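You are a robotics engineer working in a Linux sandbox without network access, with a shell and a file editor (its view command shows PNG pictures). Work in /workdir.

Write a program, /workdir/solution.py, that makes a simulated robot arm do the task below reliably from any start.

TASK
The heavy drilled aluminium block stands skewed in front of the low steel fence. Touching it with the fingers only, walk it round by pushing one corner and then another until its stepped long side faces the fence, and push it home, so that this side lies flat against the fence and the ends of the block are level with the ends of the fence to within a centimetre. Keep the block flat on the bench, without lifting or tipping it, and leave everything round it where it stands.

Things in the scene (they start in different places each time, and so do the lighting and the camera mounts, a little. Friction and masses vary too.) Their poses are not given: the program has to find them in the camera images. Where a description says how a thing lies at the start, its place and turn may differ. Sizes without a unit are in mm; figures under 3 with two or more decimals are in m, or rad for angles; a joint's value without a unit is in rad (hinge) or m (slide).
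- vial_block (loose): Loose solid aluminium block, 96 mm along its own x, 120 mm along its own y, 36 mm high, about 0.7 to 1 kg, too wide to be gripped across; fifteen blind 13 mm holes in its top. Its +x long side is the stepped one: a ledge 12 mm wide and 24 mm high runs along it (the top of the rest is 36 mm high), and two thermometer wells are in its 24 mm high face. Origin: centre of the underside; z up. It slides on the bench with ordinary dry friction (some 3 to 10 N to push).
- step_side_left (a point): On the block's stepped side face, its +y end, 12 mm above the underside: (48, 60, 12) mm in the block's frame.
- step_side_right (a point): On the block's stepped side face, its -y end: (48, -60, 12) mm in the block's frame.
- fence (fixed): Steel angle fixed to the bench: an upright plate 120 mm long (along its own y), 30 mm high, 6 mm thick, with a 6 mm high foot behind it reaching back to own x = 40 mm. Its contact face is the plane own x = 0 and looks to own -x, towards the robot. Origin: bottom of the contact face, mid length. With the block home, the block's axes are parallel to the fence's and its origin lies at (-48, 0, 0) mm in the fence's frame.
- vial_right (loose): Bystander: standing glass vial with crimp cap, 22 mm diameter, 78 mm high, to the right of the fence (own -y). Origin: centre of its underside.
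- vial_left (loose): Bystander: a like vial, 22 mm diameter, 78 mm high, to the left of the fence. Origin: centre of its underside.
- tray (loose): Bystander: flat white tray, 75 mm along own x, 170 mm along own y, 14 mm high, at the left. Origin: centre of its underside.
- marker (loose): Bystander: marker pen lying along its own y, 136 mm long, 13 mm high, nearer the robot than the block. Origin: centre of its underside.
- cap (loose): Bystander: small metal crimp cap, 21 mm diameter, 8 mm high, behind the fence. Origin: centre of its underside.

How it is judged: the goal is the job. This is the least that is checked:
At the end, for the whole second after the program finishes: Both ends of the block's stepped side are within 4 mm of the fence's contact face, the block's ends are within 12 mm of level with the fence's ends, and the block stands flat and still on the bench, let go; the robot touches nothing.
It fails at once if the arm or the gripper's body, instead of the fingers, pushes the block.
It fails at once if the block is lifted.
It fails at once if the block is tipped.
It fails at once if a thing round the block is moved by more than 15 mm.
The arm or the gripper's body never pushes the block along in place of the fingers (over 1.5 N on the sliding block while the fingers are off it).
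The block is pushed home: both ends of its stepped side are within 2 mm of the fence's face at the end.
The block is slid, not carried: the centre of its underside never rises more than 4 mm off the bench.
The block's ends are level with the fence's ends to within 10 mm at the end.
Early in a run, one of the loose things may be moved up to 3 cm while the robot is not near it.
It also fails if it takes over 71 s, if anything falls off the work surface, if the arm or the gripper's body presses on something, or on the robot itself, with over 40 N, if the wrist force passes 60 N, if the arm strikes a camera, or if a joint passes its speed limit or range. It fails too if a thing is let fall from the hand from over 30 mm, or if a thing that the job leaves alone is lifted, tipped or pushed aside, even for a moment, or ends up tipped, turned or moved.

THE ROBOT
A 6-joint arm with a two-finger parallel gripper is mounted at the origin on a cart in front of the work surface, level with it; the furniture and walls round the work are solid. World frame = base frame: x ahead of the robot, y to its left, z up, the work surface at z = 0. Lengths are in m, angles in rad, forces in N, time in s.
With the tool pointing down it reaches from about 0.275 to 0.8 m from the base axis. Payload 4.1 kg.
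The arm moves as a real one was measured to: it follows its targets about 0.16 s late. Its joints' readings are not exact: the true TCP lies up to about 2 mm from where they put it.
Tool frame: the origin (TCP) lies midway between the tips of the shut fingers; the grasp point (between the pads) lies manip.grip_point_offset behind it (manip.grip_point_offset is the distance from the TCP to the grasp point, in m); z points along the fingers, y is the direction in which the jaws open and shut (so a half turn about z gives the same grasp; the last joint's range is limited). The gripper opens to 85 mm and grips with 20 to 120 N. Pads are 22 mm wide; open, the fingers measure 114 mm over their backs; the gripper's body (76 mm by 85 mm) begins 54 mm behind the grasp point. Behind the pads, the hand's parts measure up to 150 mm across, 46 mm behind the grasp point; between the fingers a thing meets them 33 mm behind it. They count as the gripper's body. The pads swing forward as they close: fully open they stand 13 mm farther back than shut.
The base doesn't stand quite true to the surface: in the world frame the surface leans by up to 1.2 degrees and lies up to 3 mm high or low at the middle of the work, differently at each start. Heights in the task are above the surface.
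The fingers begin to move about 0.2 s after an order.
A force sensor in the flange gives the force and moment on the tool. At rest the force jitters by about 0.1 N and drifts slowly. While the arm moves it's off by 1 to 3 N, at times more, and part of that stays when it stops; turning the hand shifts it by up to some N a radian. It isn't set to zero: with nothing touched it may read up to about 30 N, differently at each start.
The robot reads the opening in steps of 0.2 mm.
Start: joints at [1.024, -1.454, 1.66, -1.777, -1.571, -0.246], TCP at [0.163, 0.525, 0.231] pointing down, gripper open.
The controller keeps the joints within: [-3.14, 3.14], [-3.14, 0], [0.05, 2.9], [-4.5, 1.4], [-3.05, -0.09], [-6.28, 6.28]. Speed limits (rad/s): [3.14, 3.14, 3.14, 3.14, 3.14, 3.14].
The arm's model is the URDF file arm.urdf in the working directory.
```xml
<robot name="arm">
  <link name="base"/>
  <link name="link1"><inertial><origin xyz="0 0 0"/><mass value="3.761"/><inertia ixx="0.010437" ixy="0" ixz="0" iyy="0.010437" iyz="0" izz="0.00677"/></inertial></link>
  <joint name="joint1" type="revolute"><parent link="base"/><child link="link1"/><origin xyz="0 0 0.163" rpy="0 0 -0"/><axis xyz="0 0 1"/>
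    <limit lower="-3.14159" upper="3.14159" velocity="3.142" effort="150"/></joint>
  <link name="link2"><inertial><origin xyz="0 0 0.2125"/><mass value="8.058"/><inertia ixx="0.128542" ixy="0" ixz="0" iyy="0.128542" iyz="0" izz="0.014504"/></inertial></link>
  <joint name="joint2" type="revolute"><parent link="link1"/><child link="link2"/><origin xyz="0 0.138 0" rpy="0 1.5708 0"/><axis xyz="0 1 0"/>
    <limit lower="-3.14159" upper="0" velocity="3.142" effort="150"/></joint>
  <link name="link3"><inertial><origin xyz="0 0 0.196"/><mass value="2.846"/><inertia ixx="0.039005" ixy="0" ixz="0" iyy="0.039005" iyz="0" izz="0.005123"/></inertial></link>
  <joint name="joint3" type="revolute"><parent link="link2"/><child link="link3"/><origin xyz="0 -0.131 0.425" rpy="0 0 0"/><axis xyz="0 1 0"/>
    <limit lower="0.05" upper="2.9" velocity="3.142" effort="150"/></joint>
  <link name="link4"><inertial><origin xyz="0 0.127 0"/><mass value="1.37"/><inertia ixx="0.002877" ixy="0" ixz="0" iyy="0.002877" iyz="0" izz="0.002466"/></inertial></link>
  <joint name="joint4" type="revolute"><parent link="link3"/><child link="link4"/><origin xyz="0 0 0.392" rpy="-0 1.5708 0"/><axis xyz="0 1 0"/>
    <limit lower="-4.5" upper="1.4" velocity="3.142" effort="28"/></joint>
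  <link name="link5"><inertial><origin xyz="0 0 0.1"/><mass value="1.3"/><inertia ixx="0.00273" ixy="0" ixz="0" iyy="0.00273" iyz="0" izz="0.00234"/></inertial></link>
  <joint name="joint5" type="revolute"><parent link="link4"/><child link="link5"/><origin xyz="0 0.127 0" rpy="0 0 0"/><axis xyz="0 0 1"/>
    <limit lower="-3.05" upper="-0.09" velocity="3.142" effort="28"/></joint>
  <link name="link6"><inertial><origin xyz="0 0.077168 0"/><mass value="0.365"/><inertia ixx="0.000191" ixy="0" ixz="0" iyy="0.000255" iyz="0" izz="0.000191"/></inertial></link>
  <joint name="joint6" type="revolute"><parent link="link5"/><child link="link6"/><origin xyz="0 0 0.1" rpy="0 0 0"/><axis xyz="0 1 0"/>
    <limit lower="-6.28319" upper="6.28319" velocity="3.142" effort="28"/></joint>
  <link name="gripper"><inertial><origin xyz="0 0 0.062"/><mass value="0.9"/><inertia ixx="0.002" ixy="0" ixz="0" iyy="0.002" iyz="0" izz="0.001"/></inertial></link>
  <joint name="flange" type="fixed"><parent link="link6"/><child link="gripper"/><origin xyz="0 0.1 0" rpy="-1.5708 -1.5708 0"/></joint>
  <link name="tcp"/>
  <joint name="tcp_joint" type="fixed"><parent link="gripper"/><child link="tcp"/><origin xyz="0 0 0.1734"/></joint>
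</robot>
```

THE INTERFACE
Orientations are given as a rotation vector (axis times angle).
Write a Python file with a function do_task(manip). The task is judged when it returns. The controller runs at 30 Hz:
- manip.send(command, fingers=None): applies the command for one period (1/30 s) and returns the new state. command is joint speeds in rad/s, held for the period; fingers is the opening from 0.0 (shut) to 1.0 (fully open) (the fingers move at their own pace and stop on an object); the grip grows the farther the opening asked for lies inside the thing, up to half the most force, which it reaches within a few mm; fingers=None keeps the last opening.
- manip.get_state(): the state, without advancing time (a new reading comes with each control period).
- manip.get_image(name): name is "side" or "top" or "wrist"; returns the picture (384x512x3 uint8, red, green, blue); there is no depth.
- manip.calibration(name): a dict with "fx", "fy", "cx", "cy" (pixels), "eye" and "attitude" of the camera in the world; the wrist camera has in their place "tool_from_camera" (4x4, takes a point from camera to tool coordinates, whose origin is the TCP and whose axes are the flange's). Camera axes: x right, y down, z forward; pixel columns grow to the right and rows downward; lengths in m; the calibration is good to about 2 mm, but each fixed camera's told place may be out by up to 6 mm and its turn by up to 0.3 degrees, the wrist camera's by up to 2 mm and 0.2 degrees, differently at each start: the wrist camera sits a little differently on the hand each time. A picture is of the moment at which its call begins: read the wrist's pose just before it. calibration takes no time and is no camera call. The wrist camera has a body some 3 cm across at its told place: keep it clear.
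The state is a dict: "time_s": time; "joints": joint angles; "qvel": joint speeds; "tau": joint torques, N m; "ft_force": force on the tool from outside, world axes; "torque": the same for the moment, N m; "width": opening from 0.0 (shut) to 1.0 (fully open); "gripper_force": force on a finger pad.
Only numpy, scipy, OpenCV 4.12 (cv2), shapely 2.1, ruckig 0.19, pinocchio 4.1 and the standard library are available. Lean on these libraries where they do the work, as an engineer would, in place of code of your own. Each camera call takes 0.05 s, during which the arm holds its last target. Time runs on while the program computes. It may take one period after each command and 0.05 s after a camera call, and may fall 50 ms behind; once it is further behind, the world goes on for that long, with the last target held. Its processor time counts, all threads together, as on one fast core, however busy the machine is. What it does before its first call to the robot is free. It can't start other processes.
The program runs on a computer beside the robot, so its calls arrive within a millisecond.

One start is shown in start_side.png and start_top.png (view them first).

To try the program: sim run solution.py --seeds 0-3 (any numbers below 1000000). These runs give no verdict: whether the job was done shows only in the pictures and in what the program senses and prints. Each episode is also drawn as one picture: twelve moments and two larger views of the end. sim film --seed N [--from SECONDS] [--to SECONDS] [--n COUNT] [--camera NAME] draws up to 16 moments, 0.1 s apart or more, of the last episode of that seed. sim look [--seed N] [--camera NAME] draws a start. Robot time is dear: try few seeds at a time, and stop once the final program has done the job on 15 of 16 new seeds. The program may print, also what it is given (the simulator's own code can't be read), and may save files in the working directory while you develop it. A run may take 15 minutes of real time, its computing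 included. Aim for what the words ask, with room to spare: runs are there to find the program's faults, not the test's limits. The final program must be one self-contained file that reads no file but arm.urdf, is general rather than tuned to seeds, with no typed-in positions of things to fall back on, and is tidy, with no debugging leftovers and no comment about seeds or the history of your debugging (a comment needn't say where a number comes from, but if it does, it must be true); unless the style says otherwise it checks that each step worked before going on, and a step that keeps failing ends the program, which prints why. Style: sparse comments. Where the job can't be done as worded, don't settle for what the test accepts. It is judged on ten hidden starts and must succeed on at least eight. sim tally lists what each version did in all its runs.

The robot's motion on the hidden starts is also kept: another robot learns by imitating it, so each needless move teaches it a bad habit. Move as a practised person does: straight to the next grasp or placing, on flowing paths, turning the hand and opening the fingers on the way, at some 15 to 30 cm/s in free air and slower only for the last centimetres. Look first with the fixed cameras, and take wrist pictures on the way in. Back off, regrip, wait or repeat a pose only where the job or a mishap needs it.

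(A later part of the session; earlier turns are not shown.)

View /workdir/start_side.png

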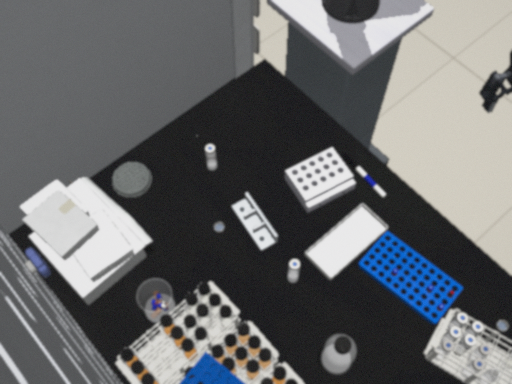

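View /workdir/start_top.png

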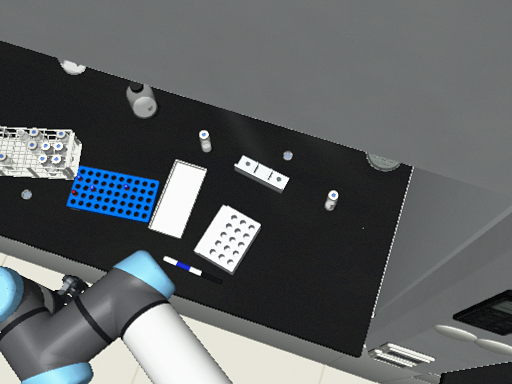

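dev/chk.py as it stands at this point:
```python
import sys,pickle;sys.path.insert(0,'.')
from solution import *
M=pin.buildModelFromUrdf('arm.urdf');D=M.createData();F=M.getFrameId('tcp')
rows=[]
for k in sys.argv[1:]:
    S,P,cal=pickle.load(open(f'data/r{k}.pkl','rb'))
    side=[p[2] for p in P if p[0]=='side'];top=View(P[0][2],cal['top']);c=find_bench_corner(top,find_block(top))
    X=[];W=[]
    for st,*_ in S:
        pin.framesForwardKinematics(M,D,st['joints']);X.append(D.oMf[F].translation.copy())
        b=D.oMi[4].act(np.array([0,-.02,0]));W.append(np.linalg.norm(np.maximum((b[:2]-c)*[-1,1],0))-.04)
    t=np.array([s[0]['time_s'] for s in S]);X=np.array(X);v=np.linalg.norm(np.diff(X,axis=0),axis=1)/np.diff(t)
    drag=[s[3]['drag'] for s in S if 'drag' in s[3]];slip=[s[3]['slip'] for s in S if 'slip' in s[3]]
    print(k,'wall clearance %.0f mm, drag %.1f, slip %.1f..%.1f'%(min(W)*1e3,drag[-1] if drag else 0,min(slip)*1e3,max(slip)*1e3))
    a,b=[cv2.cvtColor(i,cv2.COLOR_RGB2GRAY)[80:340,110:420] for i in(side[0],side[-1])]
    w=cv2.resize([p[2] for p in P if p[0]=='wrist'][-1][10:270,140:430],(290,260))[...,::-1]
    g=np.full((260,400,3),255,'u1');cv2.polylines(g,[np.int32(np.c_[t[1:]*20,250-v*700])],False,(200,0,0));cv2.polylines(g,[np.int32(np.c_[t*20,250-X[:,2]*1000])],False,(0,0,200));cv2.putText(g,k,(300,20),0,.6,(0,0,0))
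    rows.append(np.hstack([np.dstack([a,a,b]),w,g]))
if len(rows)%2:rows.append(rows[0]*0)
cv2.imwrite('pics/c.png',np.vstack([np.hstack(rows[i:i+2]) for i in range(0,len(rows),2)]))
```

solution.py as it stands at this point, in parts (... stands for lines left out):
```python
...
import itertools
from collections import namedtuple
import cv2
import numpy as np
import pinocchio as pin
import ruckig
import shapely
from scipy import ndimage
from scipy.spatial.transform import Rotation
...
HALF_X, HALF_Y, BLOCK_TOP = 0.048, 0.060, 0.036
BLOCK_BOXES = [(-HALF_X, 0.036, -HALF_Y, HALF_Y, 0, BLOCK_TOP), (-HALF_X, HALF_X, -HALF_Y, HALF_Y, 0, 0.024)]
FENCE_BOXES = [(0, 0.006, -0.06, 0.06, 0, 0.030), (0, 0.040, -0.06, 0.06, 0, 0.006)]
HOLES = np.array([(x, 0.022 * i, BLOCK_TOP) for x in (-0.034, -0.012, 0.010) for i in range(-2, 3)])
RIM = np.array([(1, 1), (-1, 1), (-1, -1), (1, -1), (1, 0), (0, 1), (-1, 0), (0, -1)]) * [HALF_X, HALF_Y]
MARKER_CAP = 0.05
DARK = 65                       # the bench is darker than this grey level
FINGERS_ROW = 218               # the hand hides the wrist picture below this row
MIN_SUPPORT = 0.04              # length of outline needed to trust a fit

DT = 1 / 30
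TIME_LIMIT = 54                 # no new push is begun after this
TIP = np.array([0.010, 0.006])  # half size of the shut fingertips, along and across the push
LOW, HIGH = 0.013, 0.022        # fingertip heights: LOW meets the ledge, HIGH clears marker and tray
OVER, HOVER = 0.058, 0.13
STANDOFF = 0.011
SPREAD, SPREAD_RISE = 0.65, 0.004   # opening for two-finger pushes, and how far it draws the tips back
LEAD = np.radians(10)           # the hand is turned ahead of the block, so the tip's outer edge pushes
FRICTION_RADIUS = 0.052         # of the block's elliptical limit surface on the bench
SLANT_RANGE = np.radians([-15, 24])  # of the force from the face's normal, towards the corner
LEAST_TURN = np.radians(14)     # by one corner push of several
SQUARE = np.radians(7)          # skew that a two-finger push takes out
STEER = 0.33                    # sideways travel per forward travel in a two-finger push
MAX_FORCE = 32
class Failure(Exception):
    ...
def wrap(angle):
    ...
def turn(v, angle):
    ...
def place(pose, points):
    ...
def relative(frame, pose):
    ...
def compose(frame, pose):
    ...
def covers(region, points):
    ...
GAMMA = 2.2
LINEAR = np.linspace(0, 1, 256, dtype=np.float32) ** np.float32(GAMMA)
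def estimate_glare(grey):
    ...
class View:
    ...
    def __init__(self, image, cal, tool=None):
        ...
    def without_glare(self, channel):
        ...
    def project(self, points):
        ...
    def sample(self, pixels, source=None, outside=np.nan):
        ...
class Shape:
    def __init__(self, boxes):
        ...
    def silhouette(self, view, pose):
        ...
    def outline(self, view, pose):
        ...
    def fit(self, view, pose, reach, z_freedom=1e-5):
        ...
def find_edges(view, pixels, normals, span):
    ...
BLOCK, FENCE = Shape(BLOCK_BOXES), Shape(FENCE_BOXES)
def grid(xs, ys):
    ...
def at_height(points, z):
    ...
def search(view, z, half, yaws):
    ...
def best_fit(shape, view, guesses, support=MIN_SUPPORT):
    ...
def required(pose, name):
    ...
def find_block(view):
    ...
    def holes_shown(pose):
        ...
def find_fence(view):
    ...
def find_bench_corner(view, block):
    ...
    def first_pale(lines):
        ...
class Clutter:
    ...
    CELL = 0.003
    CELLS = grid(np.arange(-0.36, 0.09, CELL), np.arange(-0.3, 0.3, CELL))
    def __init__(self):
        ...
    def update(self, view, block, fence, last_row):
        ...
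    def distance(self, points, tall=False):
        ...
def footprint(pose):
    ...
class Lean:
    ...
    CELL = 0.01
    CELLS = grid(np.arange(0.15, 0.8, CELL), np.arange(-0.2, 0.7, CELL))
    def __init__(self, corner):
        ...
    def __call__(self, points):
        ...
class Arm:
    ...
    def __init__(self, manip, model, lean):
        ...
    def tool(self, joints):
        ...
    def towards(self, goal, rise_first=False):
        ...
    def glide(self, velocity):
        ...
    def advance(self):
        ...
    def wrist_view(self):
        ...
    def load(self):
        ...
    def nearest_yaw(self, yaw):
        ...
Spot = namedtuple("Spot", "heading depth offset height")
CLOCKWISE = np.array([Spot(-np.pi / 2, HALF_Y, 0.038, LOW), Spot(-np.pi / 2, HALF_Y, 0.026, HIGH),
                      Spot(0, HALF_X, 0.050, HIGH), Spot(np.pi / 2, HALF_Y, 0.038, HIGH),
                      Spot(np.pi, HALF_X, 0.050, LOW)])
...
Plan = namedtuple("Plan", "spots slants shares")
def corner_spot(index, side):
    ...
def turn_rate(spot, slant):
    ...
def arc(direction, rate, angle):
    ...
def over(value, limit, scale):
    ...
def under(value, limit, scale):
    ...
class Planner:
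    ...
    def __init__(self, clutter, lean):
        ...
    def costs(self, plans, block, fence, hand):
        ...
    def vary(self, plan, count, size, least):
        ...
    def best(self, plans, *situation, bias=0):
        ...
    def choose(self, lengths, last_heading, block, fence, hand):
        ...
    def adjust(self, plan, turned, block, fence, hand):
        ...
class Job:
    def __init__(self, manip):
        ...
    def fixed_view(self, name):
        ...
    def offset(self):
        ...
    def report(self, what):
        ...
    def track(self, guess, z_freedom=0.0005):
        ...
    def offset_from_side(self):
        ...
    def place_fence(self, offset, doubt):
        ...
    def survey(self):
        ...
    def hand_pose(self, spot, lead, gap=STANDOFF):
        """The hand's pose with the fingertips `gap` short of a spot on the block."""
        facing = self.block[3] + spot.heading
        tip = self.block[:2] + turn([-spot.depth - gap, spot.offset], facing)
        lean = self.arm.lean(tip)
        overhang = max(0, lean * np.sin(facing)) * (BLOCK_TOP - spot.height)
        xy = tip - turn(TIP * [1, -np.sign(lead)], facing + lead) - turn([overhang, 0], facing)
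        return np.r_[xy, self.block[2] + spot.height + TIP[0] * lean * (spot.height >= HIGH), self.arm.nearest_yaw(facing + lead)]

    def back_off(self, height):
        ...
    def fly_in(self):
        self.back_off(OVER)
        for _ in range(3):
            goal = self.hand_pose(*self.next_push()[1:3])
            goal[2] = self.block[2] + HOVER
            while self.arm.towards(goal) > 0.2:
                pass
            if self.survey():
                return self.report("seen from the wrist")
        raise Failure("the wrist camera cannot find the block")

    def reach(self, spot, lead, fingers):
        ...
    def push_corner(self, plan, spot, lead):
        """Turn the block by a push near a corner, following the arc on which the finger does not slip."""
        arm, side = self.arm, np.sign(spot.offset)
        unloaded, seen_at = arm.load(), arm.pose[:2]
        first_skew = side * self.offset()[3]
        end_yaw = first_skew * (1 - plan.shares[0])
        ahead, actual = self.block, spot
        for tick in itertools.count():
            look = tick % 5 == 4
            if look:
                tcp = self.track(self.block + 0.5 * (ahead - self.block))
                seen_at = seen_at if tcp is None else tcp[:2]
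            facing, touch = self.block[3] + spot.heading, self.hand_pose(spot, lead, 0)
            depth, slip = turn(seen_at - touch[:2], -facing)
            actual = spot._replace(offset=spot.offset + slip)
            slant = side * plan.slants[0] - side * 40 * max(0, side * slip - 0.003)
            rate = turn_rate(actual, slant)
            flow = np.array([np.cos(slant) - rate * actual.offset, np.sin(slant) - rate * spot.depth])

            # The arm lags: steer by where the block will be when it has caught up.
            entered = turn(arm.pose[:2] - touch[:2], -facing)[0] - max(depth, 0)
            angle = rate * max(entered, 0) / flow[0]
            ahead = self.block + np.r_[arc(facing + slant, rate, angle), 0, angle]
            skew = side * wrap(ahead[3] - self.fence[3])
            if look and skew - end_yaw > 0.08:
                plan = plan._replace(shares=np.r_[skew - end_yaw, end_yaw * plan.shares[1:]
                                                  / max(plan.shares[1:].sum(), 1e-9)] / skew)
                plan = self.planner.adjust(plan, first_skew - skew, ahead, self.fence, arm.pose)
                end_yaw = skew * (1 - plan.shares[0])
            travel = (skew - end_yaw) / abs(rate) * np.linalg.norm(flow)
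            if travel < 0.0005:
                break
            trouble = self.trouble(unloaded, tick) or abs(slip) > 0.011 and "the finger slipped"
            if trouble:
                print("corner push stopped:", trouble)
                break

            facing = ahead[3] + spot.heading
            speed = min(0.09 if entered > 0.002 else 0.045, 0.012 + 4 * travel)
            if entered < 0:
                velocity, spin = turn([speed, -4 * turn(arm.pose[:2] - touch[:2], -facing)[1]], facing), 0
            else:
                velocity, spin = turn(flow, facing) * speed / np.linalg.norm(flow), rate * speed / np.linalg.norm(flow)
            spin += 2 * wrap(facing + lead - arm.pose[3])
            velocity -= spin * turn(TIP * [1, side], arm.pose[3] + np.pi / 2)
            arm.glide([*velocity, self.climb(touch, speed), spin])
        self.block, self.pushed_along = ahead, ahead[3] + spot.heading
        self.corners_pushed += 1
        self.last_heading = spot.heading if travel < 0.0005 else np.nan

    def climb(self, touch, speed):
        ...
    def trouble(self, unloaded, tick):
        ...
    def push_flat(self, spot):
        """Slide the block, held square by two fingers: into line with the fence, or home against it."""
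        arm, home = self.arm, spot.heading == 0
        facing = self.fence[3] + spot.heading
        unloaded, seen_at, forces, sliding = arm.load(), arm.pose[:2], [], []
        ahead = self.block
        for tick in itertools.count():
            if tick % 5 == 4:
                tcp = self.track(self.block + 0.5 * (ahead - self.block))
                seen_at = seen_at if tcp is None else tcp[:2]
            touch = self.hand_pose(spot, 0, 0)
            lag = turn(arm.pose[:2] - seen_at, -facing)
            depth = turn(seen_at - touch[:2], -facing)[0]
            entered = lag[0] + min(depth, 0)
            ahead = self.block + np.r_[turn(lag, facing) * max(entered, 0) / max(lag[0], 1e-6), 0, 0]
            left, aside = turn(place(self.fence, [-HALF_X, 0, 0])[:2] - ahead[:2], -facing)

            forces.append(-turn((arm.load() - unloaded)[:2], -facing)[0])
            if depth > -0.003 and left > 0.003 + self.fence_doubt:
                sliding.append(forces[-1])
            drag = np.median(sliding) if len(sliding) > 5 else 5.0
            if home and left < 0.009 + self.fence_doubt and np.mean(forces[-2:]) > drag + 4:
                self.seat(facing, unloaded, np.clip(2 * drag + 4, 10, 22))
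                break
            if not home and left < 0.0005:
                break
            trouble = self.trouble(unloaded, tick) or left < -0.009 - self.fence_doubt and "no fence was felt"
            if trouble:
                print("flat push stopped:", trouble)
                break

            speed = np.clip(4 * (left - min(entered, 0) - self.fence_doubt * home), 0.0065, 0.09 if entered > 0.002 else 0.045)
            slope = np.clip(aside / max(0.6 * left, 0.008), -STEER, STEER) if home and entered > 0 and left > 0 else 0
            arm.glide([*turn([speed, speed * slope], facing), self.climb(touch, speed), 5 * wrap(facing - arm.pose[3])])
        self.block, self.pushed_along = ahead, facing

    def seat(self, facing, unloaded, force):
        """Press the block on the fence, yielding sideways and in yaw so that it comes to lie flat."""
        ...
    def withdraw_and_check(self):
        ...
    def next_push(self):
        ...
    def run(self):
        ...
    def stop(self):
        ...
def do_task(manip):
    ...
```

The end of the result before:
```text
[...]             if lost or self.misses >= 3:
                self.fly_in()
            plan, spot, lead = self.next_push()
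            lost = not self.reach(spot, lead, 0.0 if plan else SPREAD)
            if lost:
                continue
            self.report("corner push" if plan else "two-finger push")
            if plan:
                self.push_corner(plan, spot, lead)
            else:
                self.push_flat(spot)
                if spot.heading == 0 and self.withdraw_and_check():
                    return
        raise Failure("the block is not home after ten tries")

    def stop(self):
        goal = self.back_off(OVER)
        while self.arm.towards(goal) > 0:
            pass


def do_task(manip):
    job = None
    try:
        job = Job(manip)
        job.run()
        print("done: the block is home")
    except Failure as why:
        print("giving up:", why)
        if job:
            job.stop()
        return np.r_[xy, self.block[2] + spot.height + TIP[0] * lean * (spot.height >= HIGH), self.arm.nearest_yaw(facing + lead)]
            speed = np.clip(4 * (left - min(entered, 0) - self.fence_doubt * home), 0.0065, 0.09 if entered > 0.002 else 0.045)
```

```bash
cd /workdir; python3 - <<'E'
exec(open('dev/ed.py').read())
rep('''        return np.r_[xy, self.block[2] + spot.height + TIP[0] * lean * (spot.height >= HIGH), self.arm.nearest_yaw(facing + lead)]
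''','''        z = self.block[2] + spot.height + TIP[0] * lean * (spot.height >= HIGH)
        return np.r_[xy, z, self.arm.nearest_yaw(facing + lead)]
''')
rep('''            speed = np.clip(4 * (left - min(entered, 0) - self.fence_doubt * home), 0.0065, 0.09 if entered > 0.002 else 0.045)
''','''            free_run = left - min(entered, 0) - self.fence_doubt * home
            speed = np.clip(4 * free_run, 0.0065, 0.09 if entered > 0.002 else 0.045)
''')
rep("        ahead, actual = self.block, spot\n","        ahead = self.block\n")
rep("slant = side * plan.slants[0] - side * 40 * max(0, side * slip - 0.003)","slant = side * max(plan.slants[0] - 40 * max(0, side * slip - 0.003), SLANT_RANGE[0])")
rep("TIME_LIMIT = 54","TIME_LIMIT = 52")
rep('''                return self.report("seen from the wrist")
''','''                self.report("seen from the wrist")
                return
''')
rep("OVER, HOVER = 0.058, 0.13\n","OVER, HOVER = 0.058, 0.13       # heights for crossing the block and for looking at it\n")
rep("[1:3])","[1:])")
save()
E
cat > dev/sheet.py <<'E'
import sys,re,cv2,numpy as np
fs=re.findall(r'seed (\d+) drawn, picture: (\S+)',open(sys.argv[1]).read());o=[]
for s,f in fs:
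    im=cv2.imread(f);a,b=[cv2.cvtColor(t,cv2.COLOR_BGR2GRAY) for t in(im[:225,:300],im[450:675,900:])]
    ov=cv2.resize(np.dstack([a,a,b])[30:200,50:250],(400,340),interpolation=cv2.INTER_CUBIC)
    o.append(cv2.putText(np.hstack([ov,im[675:1015,:600]]),s,(5,25),0,1,(0,255,255),2))
cv2.imwrite('pics/c.png',np.vstack([np.hstack(o[i:i+2]) for i in range(0,len(o),2)]))
E
sim run solution.py --seeds 100-107 | tee dev/a.txt | grep -v drawn; python3 dev/sheet.py dev/a.txt
```

View /workdir/pics/c.png

```text
seed 100: stopped at 3.03 s: the program stopped with an error, or used up its computing time (3.03 s, 0.12 s of it while the program computed)
  peaks (forces smoothed over 0.04 s; joint_speed as a share of its limit): {'wrist_N': 1.67, 'joint_speed': 0.19}
  printed:
    Traceback (most recent call last):
      File "/workdir/solution.py", line 813, in do_task
        job.run()
        ~~~~~~~^^
      File "/workdir/solution.py", line 796, in run
        self.push_corner(plan, spot, lead)
        ~~~~~~~~~~~~~~~~^^^^^^^^^^^^^^^^^^
      File "/workdir/solution.py", line 665, in push_corner
        plan = self.planner.adjust(plan, first_skew - skew, ahead, self.fence, arm.pose)
      File "/workdir/solution.py", line 505, in adjust
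        return self.best(plans, block, fence, hand[3], bias=8 * (plans.slants[:, 0] - plan.slants[0]) ** 2)[1]
               ~~~~~~~~~^^^^^^^^^^^^^^^^^^^^^^^^^^^^^^^^^^^^^^^^^^^^^^^^^^^^^^^^^^^^^^^^^^^^^^^^^^^^^^^^^^^
      File "/workdir/solution.py", line 469, in best
        costs = self.costs(plans, *situation) + bias
                ~~~~~~~~~~^^^^^^^^^^^^^^^^^^^
      File "/workdir/solution.py", line 452, in costs
        - np.c_[np.full(len(path), hand[3] - fence[3]), facing[..., -1]])
                                   ~~~~^^^
    IndexError: invalid index to scalar variable.
    0.2 s, start: block 91.4 mm short of home, 7.7 mm aside, skewed 87.4 deg
    1.8 s, seen from the wrist: block 93.1 mm short of home, 6.4 mm aside, skewed 87.7 deg
    2.8 s, corner push: block 93.4 mm short of home, 7.3 mm aside, skewed 88.0 deg
seed 101: stopped at 2.88 s: the program stopped with an error, or used up its computing time (2.88 s, 0.15 s of it while the program computed)
  peaks (forces smoothed over 0.04 s; joint_speed as a share of its limit): {'wrist_N': 1.63, 'joint_speed': 0.2}
  printed:
    Traceback (most recent call last):
      File "/workdir/solution.py", line 813, in do_task
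        job.run()
        ~~~~~~~^^
      File "/workdir/solution.py", line 796, in run
        self.push_corner(plan, spot, lead)
        ~~~~~~~~~~~~~~~~^^^^^^^^^^^^^^^^^^
      File "/workdir/solution.py", line 665, in push_corner
        plan = self.planner.adjust(plan, first_skew - skew, ahead, self.fence, arm.pose)
      File "/workdir/solution.py", line 505, in adjust
        return self.best(plans, block, fence, hand[3], bias=8 * (plans.slants[:, 0] - plan.slants[0]) ** 2)[1]
               ~~~~~~~~~^^^^^^^^^^^^^^^^^^^^^^^^^^^^^^^^^^^^^^^^^^^^^^^^^^^^^^^^^^^^^^^^^^^^^^^^^^^^^^^^^^^
      File "/workdir/solution.py", line 469, in best
        costs = self.costs(plans, *situation) + bias
                ~~~~~~~~~~^^^^^^^^^^^^^^^^^^^
      File "/workdir/solution.py", line 452, in costs
        - np.c_[np.full(len(path), hand[3] - fence[3]), facing[..., -1]])
                                   ~~~~^^^
    IndexError: invalid index to scalar variable.
    0.2 s, start: block 108.6 mm short of home, -1.0 mm aside, skewed 86.6 deg
    1.6 s, seen from the wrist: block 105.5 mm short of home, -1.7 mm aside, skewed 86.5 deg
    2.7 s, corner push: block 105.2 mm short of home, 1.1 mm aside, skewed 86.7 deg
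seed 102: stopped at 2.83 s: the program stopped with an error, or used up its computing time (2.83 s, 0.16 s of it while the program computed)
  peaks (forces smoothed over 0.04 s; joint_speed as a share of its limit): {'wrist_N': 1.58, 'joint_speed': 0.38}
  printed:
    Traceback (most recent call last):
      File "/workdir/solution.py", line 813, in do_task
        job.run()
        ~~~~~~~^^
      File "/workdir/solution.py", line 796, in run
        self.push_corner(plan, spot, lead)
        ~~~~~~~~~~~~~~~~^^^^^^^^^^^^^^^^^^
      File "/workdir/solution.py", line 665, in push_corner
        plan = self.planner.adjust(plan, first_skew - skew, ahead, self.fence, arm.pose)
      File "/workdir/solution.py", line 505, in adjust
        return self.best(plans, block, fence, hand[3], bias=8 * (plans.slants[:, 0] - plan.slants[0]) ** 2)[1]
               ~~~~~~~~~^^^^^^^^^^^^^^^^^^^^^^^^^^^^^^^^^^^^^^^^^^^^^^^^^^^^^^^^^^^^^^^^^^^^^^^^^^^^^^^^^^^
      File "/workdir/solution.py", line 469, in best
        costs = self.costs(plans, *situation) + bias
                ~~~~~~~~~~^^^^^^^^^^^^^^^^^^^
      File "/workdir/solution.py", line 452, in costs
        - np.c_[np.full(len(path), hand[3] - fence[3]), facing[..., -1]])
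                                   ~~~~^^^
    IndexError: invalid index to scalar variable.
    0.3 s, start: block 99.1 mm short of home, -2.0 mm aside, skewed 70.5 deg
    1.6 s, seen from the wrist: block 100.2 mm short of home, -1.8 mm aside, skewed 70.7 deg
    2.6 s, corner push: block 100.0 mm short of home, -1.1 mm aside, skewed 70.7 deg
seed 103: stopped at 3.31 s: the program stopped with an error, or used up its computing time (3.31 s, 0.31 s of it while the program computed)
  peaks (forces smoothed over 0.04 s; joint_speed as a share of its limit): {'wrist_N': 1.57, 'joint_speed': 0.23}
  printed:
    Traceback (most recent call last):
      File "/workdir/solution.py", line 813, in do_task
        job.run()
        ~~~~~~~^^
      File "/workdir/solution.py", line 796, in run
        self.push_corner(plan, spot, lead)
        ~~~~~~~~~~~~~~~~^^^^^^^^^^^^^^^^^^
      File "/workdir/solution.py", line 665, in push_corner
        plan = self.planner.adjust(plan, first_skew - skew, ahead, self.fence, arm.pose)
      File "/workdir/solution.py", line 505, in adjust
        return self.best(plans, block, fence, hand[3], bias=8 * (plans.slants[:, 0] - plan.slants[0]) ** 2)[1]
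               ~~~~~~~~~^^^^^^^^^^^^^^^^^^^^^^^^^^^^^^^^^^^^^^^^^^^^^^^^^^^^^^^^^^^^^^^^^^^^^^^^^^^^^^^^^^^
      File "/workdir/solution.py", line 469, in best
        costs = self.costs(plans, *situation) + bias
                ~~~~~~~~~~^^^^^^^^^^^^^^^^^^^
      File "/workdir/solution.py", line 452, in costs
        - np.c_[np.full(len(path), hand[3] - fence[3]), facing[..., -1]])
                                   ~~~~^^^
    IndexError: invalid index to scalar variable.
    0.4 s, start: block 101.0 mm short of home, -17.7 mm aside, skewed 75.7 deg
    2.0 s, seen from the wrist: block 101.7 mm short of home, -15.9 mm aside, skewed 74.9 deg
    3.1 s, corner push: block 102.2 mm short of home, -16.1 mm aside, skewed 75.0 deg
seed 104: stopped at 2.89 s: the program stopped with an error, or used up its computing time (2.89 s, 0.26 s of it while the program computed)
  peaks (forces smoothed over 0.04 s; joint_speed as a share of its limit): {'wrist_N': 1.62, 'joint_speed': 0.53}
  printed:
    Traceback (most recent call last):
      File "/workdir/solution.py", line 813, in do_task
        job.run()
        ~~~~~~~^^
      File "/workdir/solution.py", line 796, in run
        self.push_corner(plan, spot, lead)
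        ~~~~~~~~~~~~~~~~^^^^^^^^^^^^^^^^^^
      File "/workdir/solution.py", line 665, in push_corner
        plan = self.planner.adjust(plan, first_skew - skew, ahead, self.fence, arm.pose)
      File "/workdir/solution.py", line 505, in adjust
        return self.best(plans, block, fence, hand[3], bias=8 * (plans.slants[:, 0] - plan.slants[0]) ** 2)[1]
               ~~~~~~~~~^^^^^^^^^^^^^^^^^^^^^^^^^^^^^^^^^^^^^^^^^^^^^^^^^^^^^^^^^^^^^^^^^^^^^^^^^^^^^^^^^^^
      File "/workdir/solution.py", line 469, in best
        costs = self.costs(plans, *situation) + bias
                ~~~~~~~~~~^^^^^^^^^^^^^^^^^^^
      File "/workdir/solution.py", line 452, in costs
        - np.c_[np.full(len(path), hand[3] - fence[3]), facing[..., -1]])
                                   ~~~~^^^
    IndexError: invalid index to scalar variable.
    0.3 s, start: block 104.9 mm short of home, 17.4 mm aside, skewed 63.0 deg
    1.5 s, seen from the wrist: block 109.2 mm short of home, 17.5 mm aside, skewed 63.5 deg
    2.7 s, corner push: block 109.6 mm short of home, 17.8 mm aside, skewed 63.6 deg
seed 105: stopped at 2.87 s: the program stopped with an error, or used up its computing time (2.87 s, 0.13 s of it while the program computed)
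  peaks (forces smoothed over 0.04 s; joint_speed as a share of its limit): {'wrist_N': 1.55, 'joint_speed': 0.32}
  printed:
    Traceback (most recent call last):
      File "/workdir/solution.py", line 813, in do_task
        job.run()
        ~~~~~~~^^
      File "/workdir/solution.py", line 796, in run
        self.push_corner(plan, spot, lead)
        ~~~~~~~~~~~~~~~~^^^^^^^^^^^^^^^^^^
      File "/workdir/solution.py", line 665, in push_corner
        plan = self.planner.adjust(plan, first_skew - skew, ahead, self.fence, arm.pose)
      File "/workdir/solution.py", line 505, in adjust
        return self.best(plans, block, fence, hand[3], bias=8 * (plans.slants[:, 0] - plan.slants[0]) ** 2)[1]
               ~~~~~~~~~^^^^^^^^^^^^^^^^^^^^^^^^^^^^^^^^^^^^^^^^^^^^^^^^^^^^^^^^^^^^^^^^^^^^^^^^^^^^^^^^^^^
      File "/workdir/solution.py", line 469, in best
        costs = self.costs(plans, *situation) + bias
                ~~~~~~~~~~^^^^^^^^^^^^^^^^^^^
      File "/workdir/solution.py", line 452, in costs
        - np.c_[np.full(len(path), hand[3] - fence[3]), facing[..., -1]])
                                   ~~~~^^^
    IndexError: invalid index to scalar variable.
    0.2 s, start: block 106.4 mm short of home, -20.1 mm aside, skewed 69.3 deg
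    1.6 s, seen from the wrist: block 109.0 mm short of home, -20.9 mm aside, skewed 69.5 deg
    2.7 s, corner push: block 109.3 mm short of home, -18.7 mm aside, skewed 69.7 deg
seed 106: stopped at 2.81 s: the program stopped with an error, or used up its computing time (2.81 s, 0.14 s of it while the program computed)
  peaks (forces smoothed over 0.04 s; joint_speed as a share of its limit): {'wrist_N': 1.67, 'joint_speed': 0.54}
  printed:
    Traceback (most recent call last):
      File "/workdir/solution.py", line 813, in do_task
        job.run()
        ~~~~~~~^^
      File "/workdir/solution.py", line 796, in run
        self.push_corner(plan, spot, lead)
        ~~~~~~~~~~~~~~~~^^^^^^^^^^^^^^^^^^
      File "/workdir/solution.py", line 665, in push_corner
        plan = self.planner.adjust(plan, first_skew - skew, ahead, self.fence, arm.pose)
      File "/workdir/solution.py", line 505, in adjust
        return self.best(plans, block, fence, hand[3], bias=8 * (plans.slants[:, 0] - plan.slants[0]) ** 2)[1]
               ~~~~~~~~~^^^^^^^^^^^^^^^^^^^^^^^^^^^^^^^^^^^^^^^^^^^^^^^^^^^^^^^^^^^^^^^^^^^^^^^^^^^^^^^^^^^
      File "/workdir/solution.py", line 469, in best
        costs = self.costs(plans, *situation) + bias
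                ~~~~~~~~~~^^^^^^^^^^^^^^^^^^^
      File "/workdir/solution.py", line 452, in costs
        - np.c_[np.full(len(path), hand[3] - fence[3]), facing[..., -1]])
                                   ~~~~^^^
    IndexError: invalid index to scalar variable.
    0.2 s, start: block 92.1 mm short of home, 26.0 mm aside, skewed 55.3 deg
    1.5 s, seen from the wrist: block 91.2 mm short of home, 28.0 mm aside, skewed 55.4 deg
    2.6 s, corner push: block 91.3 mm short of home, 27.8 mm aside, skewed 55.5 deg
seed 107: stopped at 3.09 s: the program stopped with an error, or used up its computing time (3.09 s, 0.19 s of it while the program computed)
  peaks (forces smoothed over 0.04 s; joint_speed as a share of its limit): {'wrist_N': 1.65, 'joint_speed': 0.2}
  printed:
    Traceback (most recent call last):
      File "/workdir/solution.py", line 813, in do_task
        job.run()
        ~~~~~~~^^
      File "/workdir/solution.py", line 796, in run
        self.push_corner(plan, spot, lead)
        ~~~~~~~~~~~~~~~~^^^^^^^^^^^^^^^^^^
      File "/workdir/solution.py", line 665, in push_corner
        plan = self.planner.adjust(plan, first_skew - skew, ahead, self.fence, arm.pose)
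      File "/workdir/solution.py", line 505, in adjust
        return self.best(plans, block, fence, hand[3], bias=8 * (plans.slants[:, 0] - plan.slants[0]) ** 2)[1]
               ~~~~~~~~~^^^^^^^^^^^^^^^^^^^^^^^^^^^^^^^^^^^^^^^^^^^^^^^^^^^^^^^^^^^^^^^^^^^^^^^^^^^^^^^^^^^
      File "/workdir/solution.py", line 469, in best
        costs = self.costs(plans, *situation) + bias
                ~~~~~~~~~~^^^^^^^^^^^^^^^^^^^
      File "/workdir/solution.py", line 452, in costs
        - np.c_[np.full(len(path), hand[3] - fence[3]), facing[..., -1]])
                                   ~~~~^^^
    IndexError: invalid index to scalar variable.
    0.3 s, start: block 103.9 mm short of home, -28.7 mm aside, skewed 91.0 deg
    1.8 s, seen from the wrist: block 104.1 mm short of home, -30.5 mm aside, skewed 91.2 deg
    2.9 s, corner push: block 104.5 mm short of home, -30.5 mm aside, skewed 91.1 deg
8 run
```

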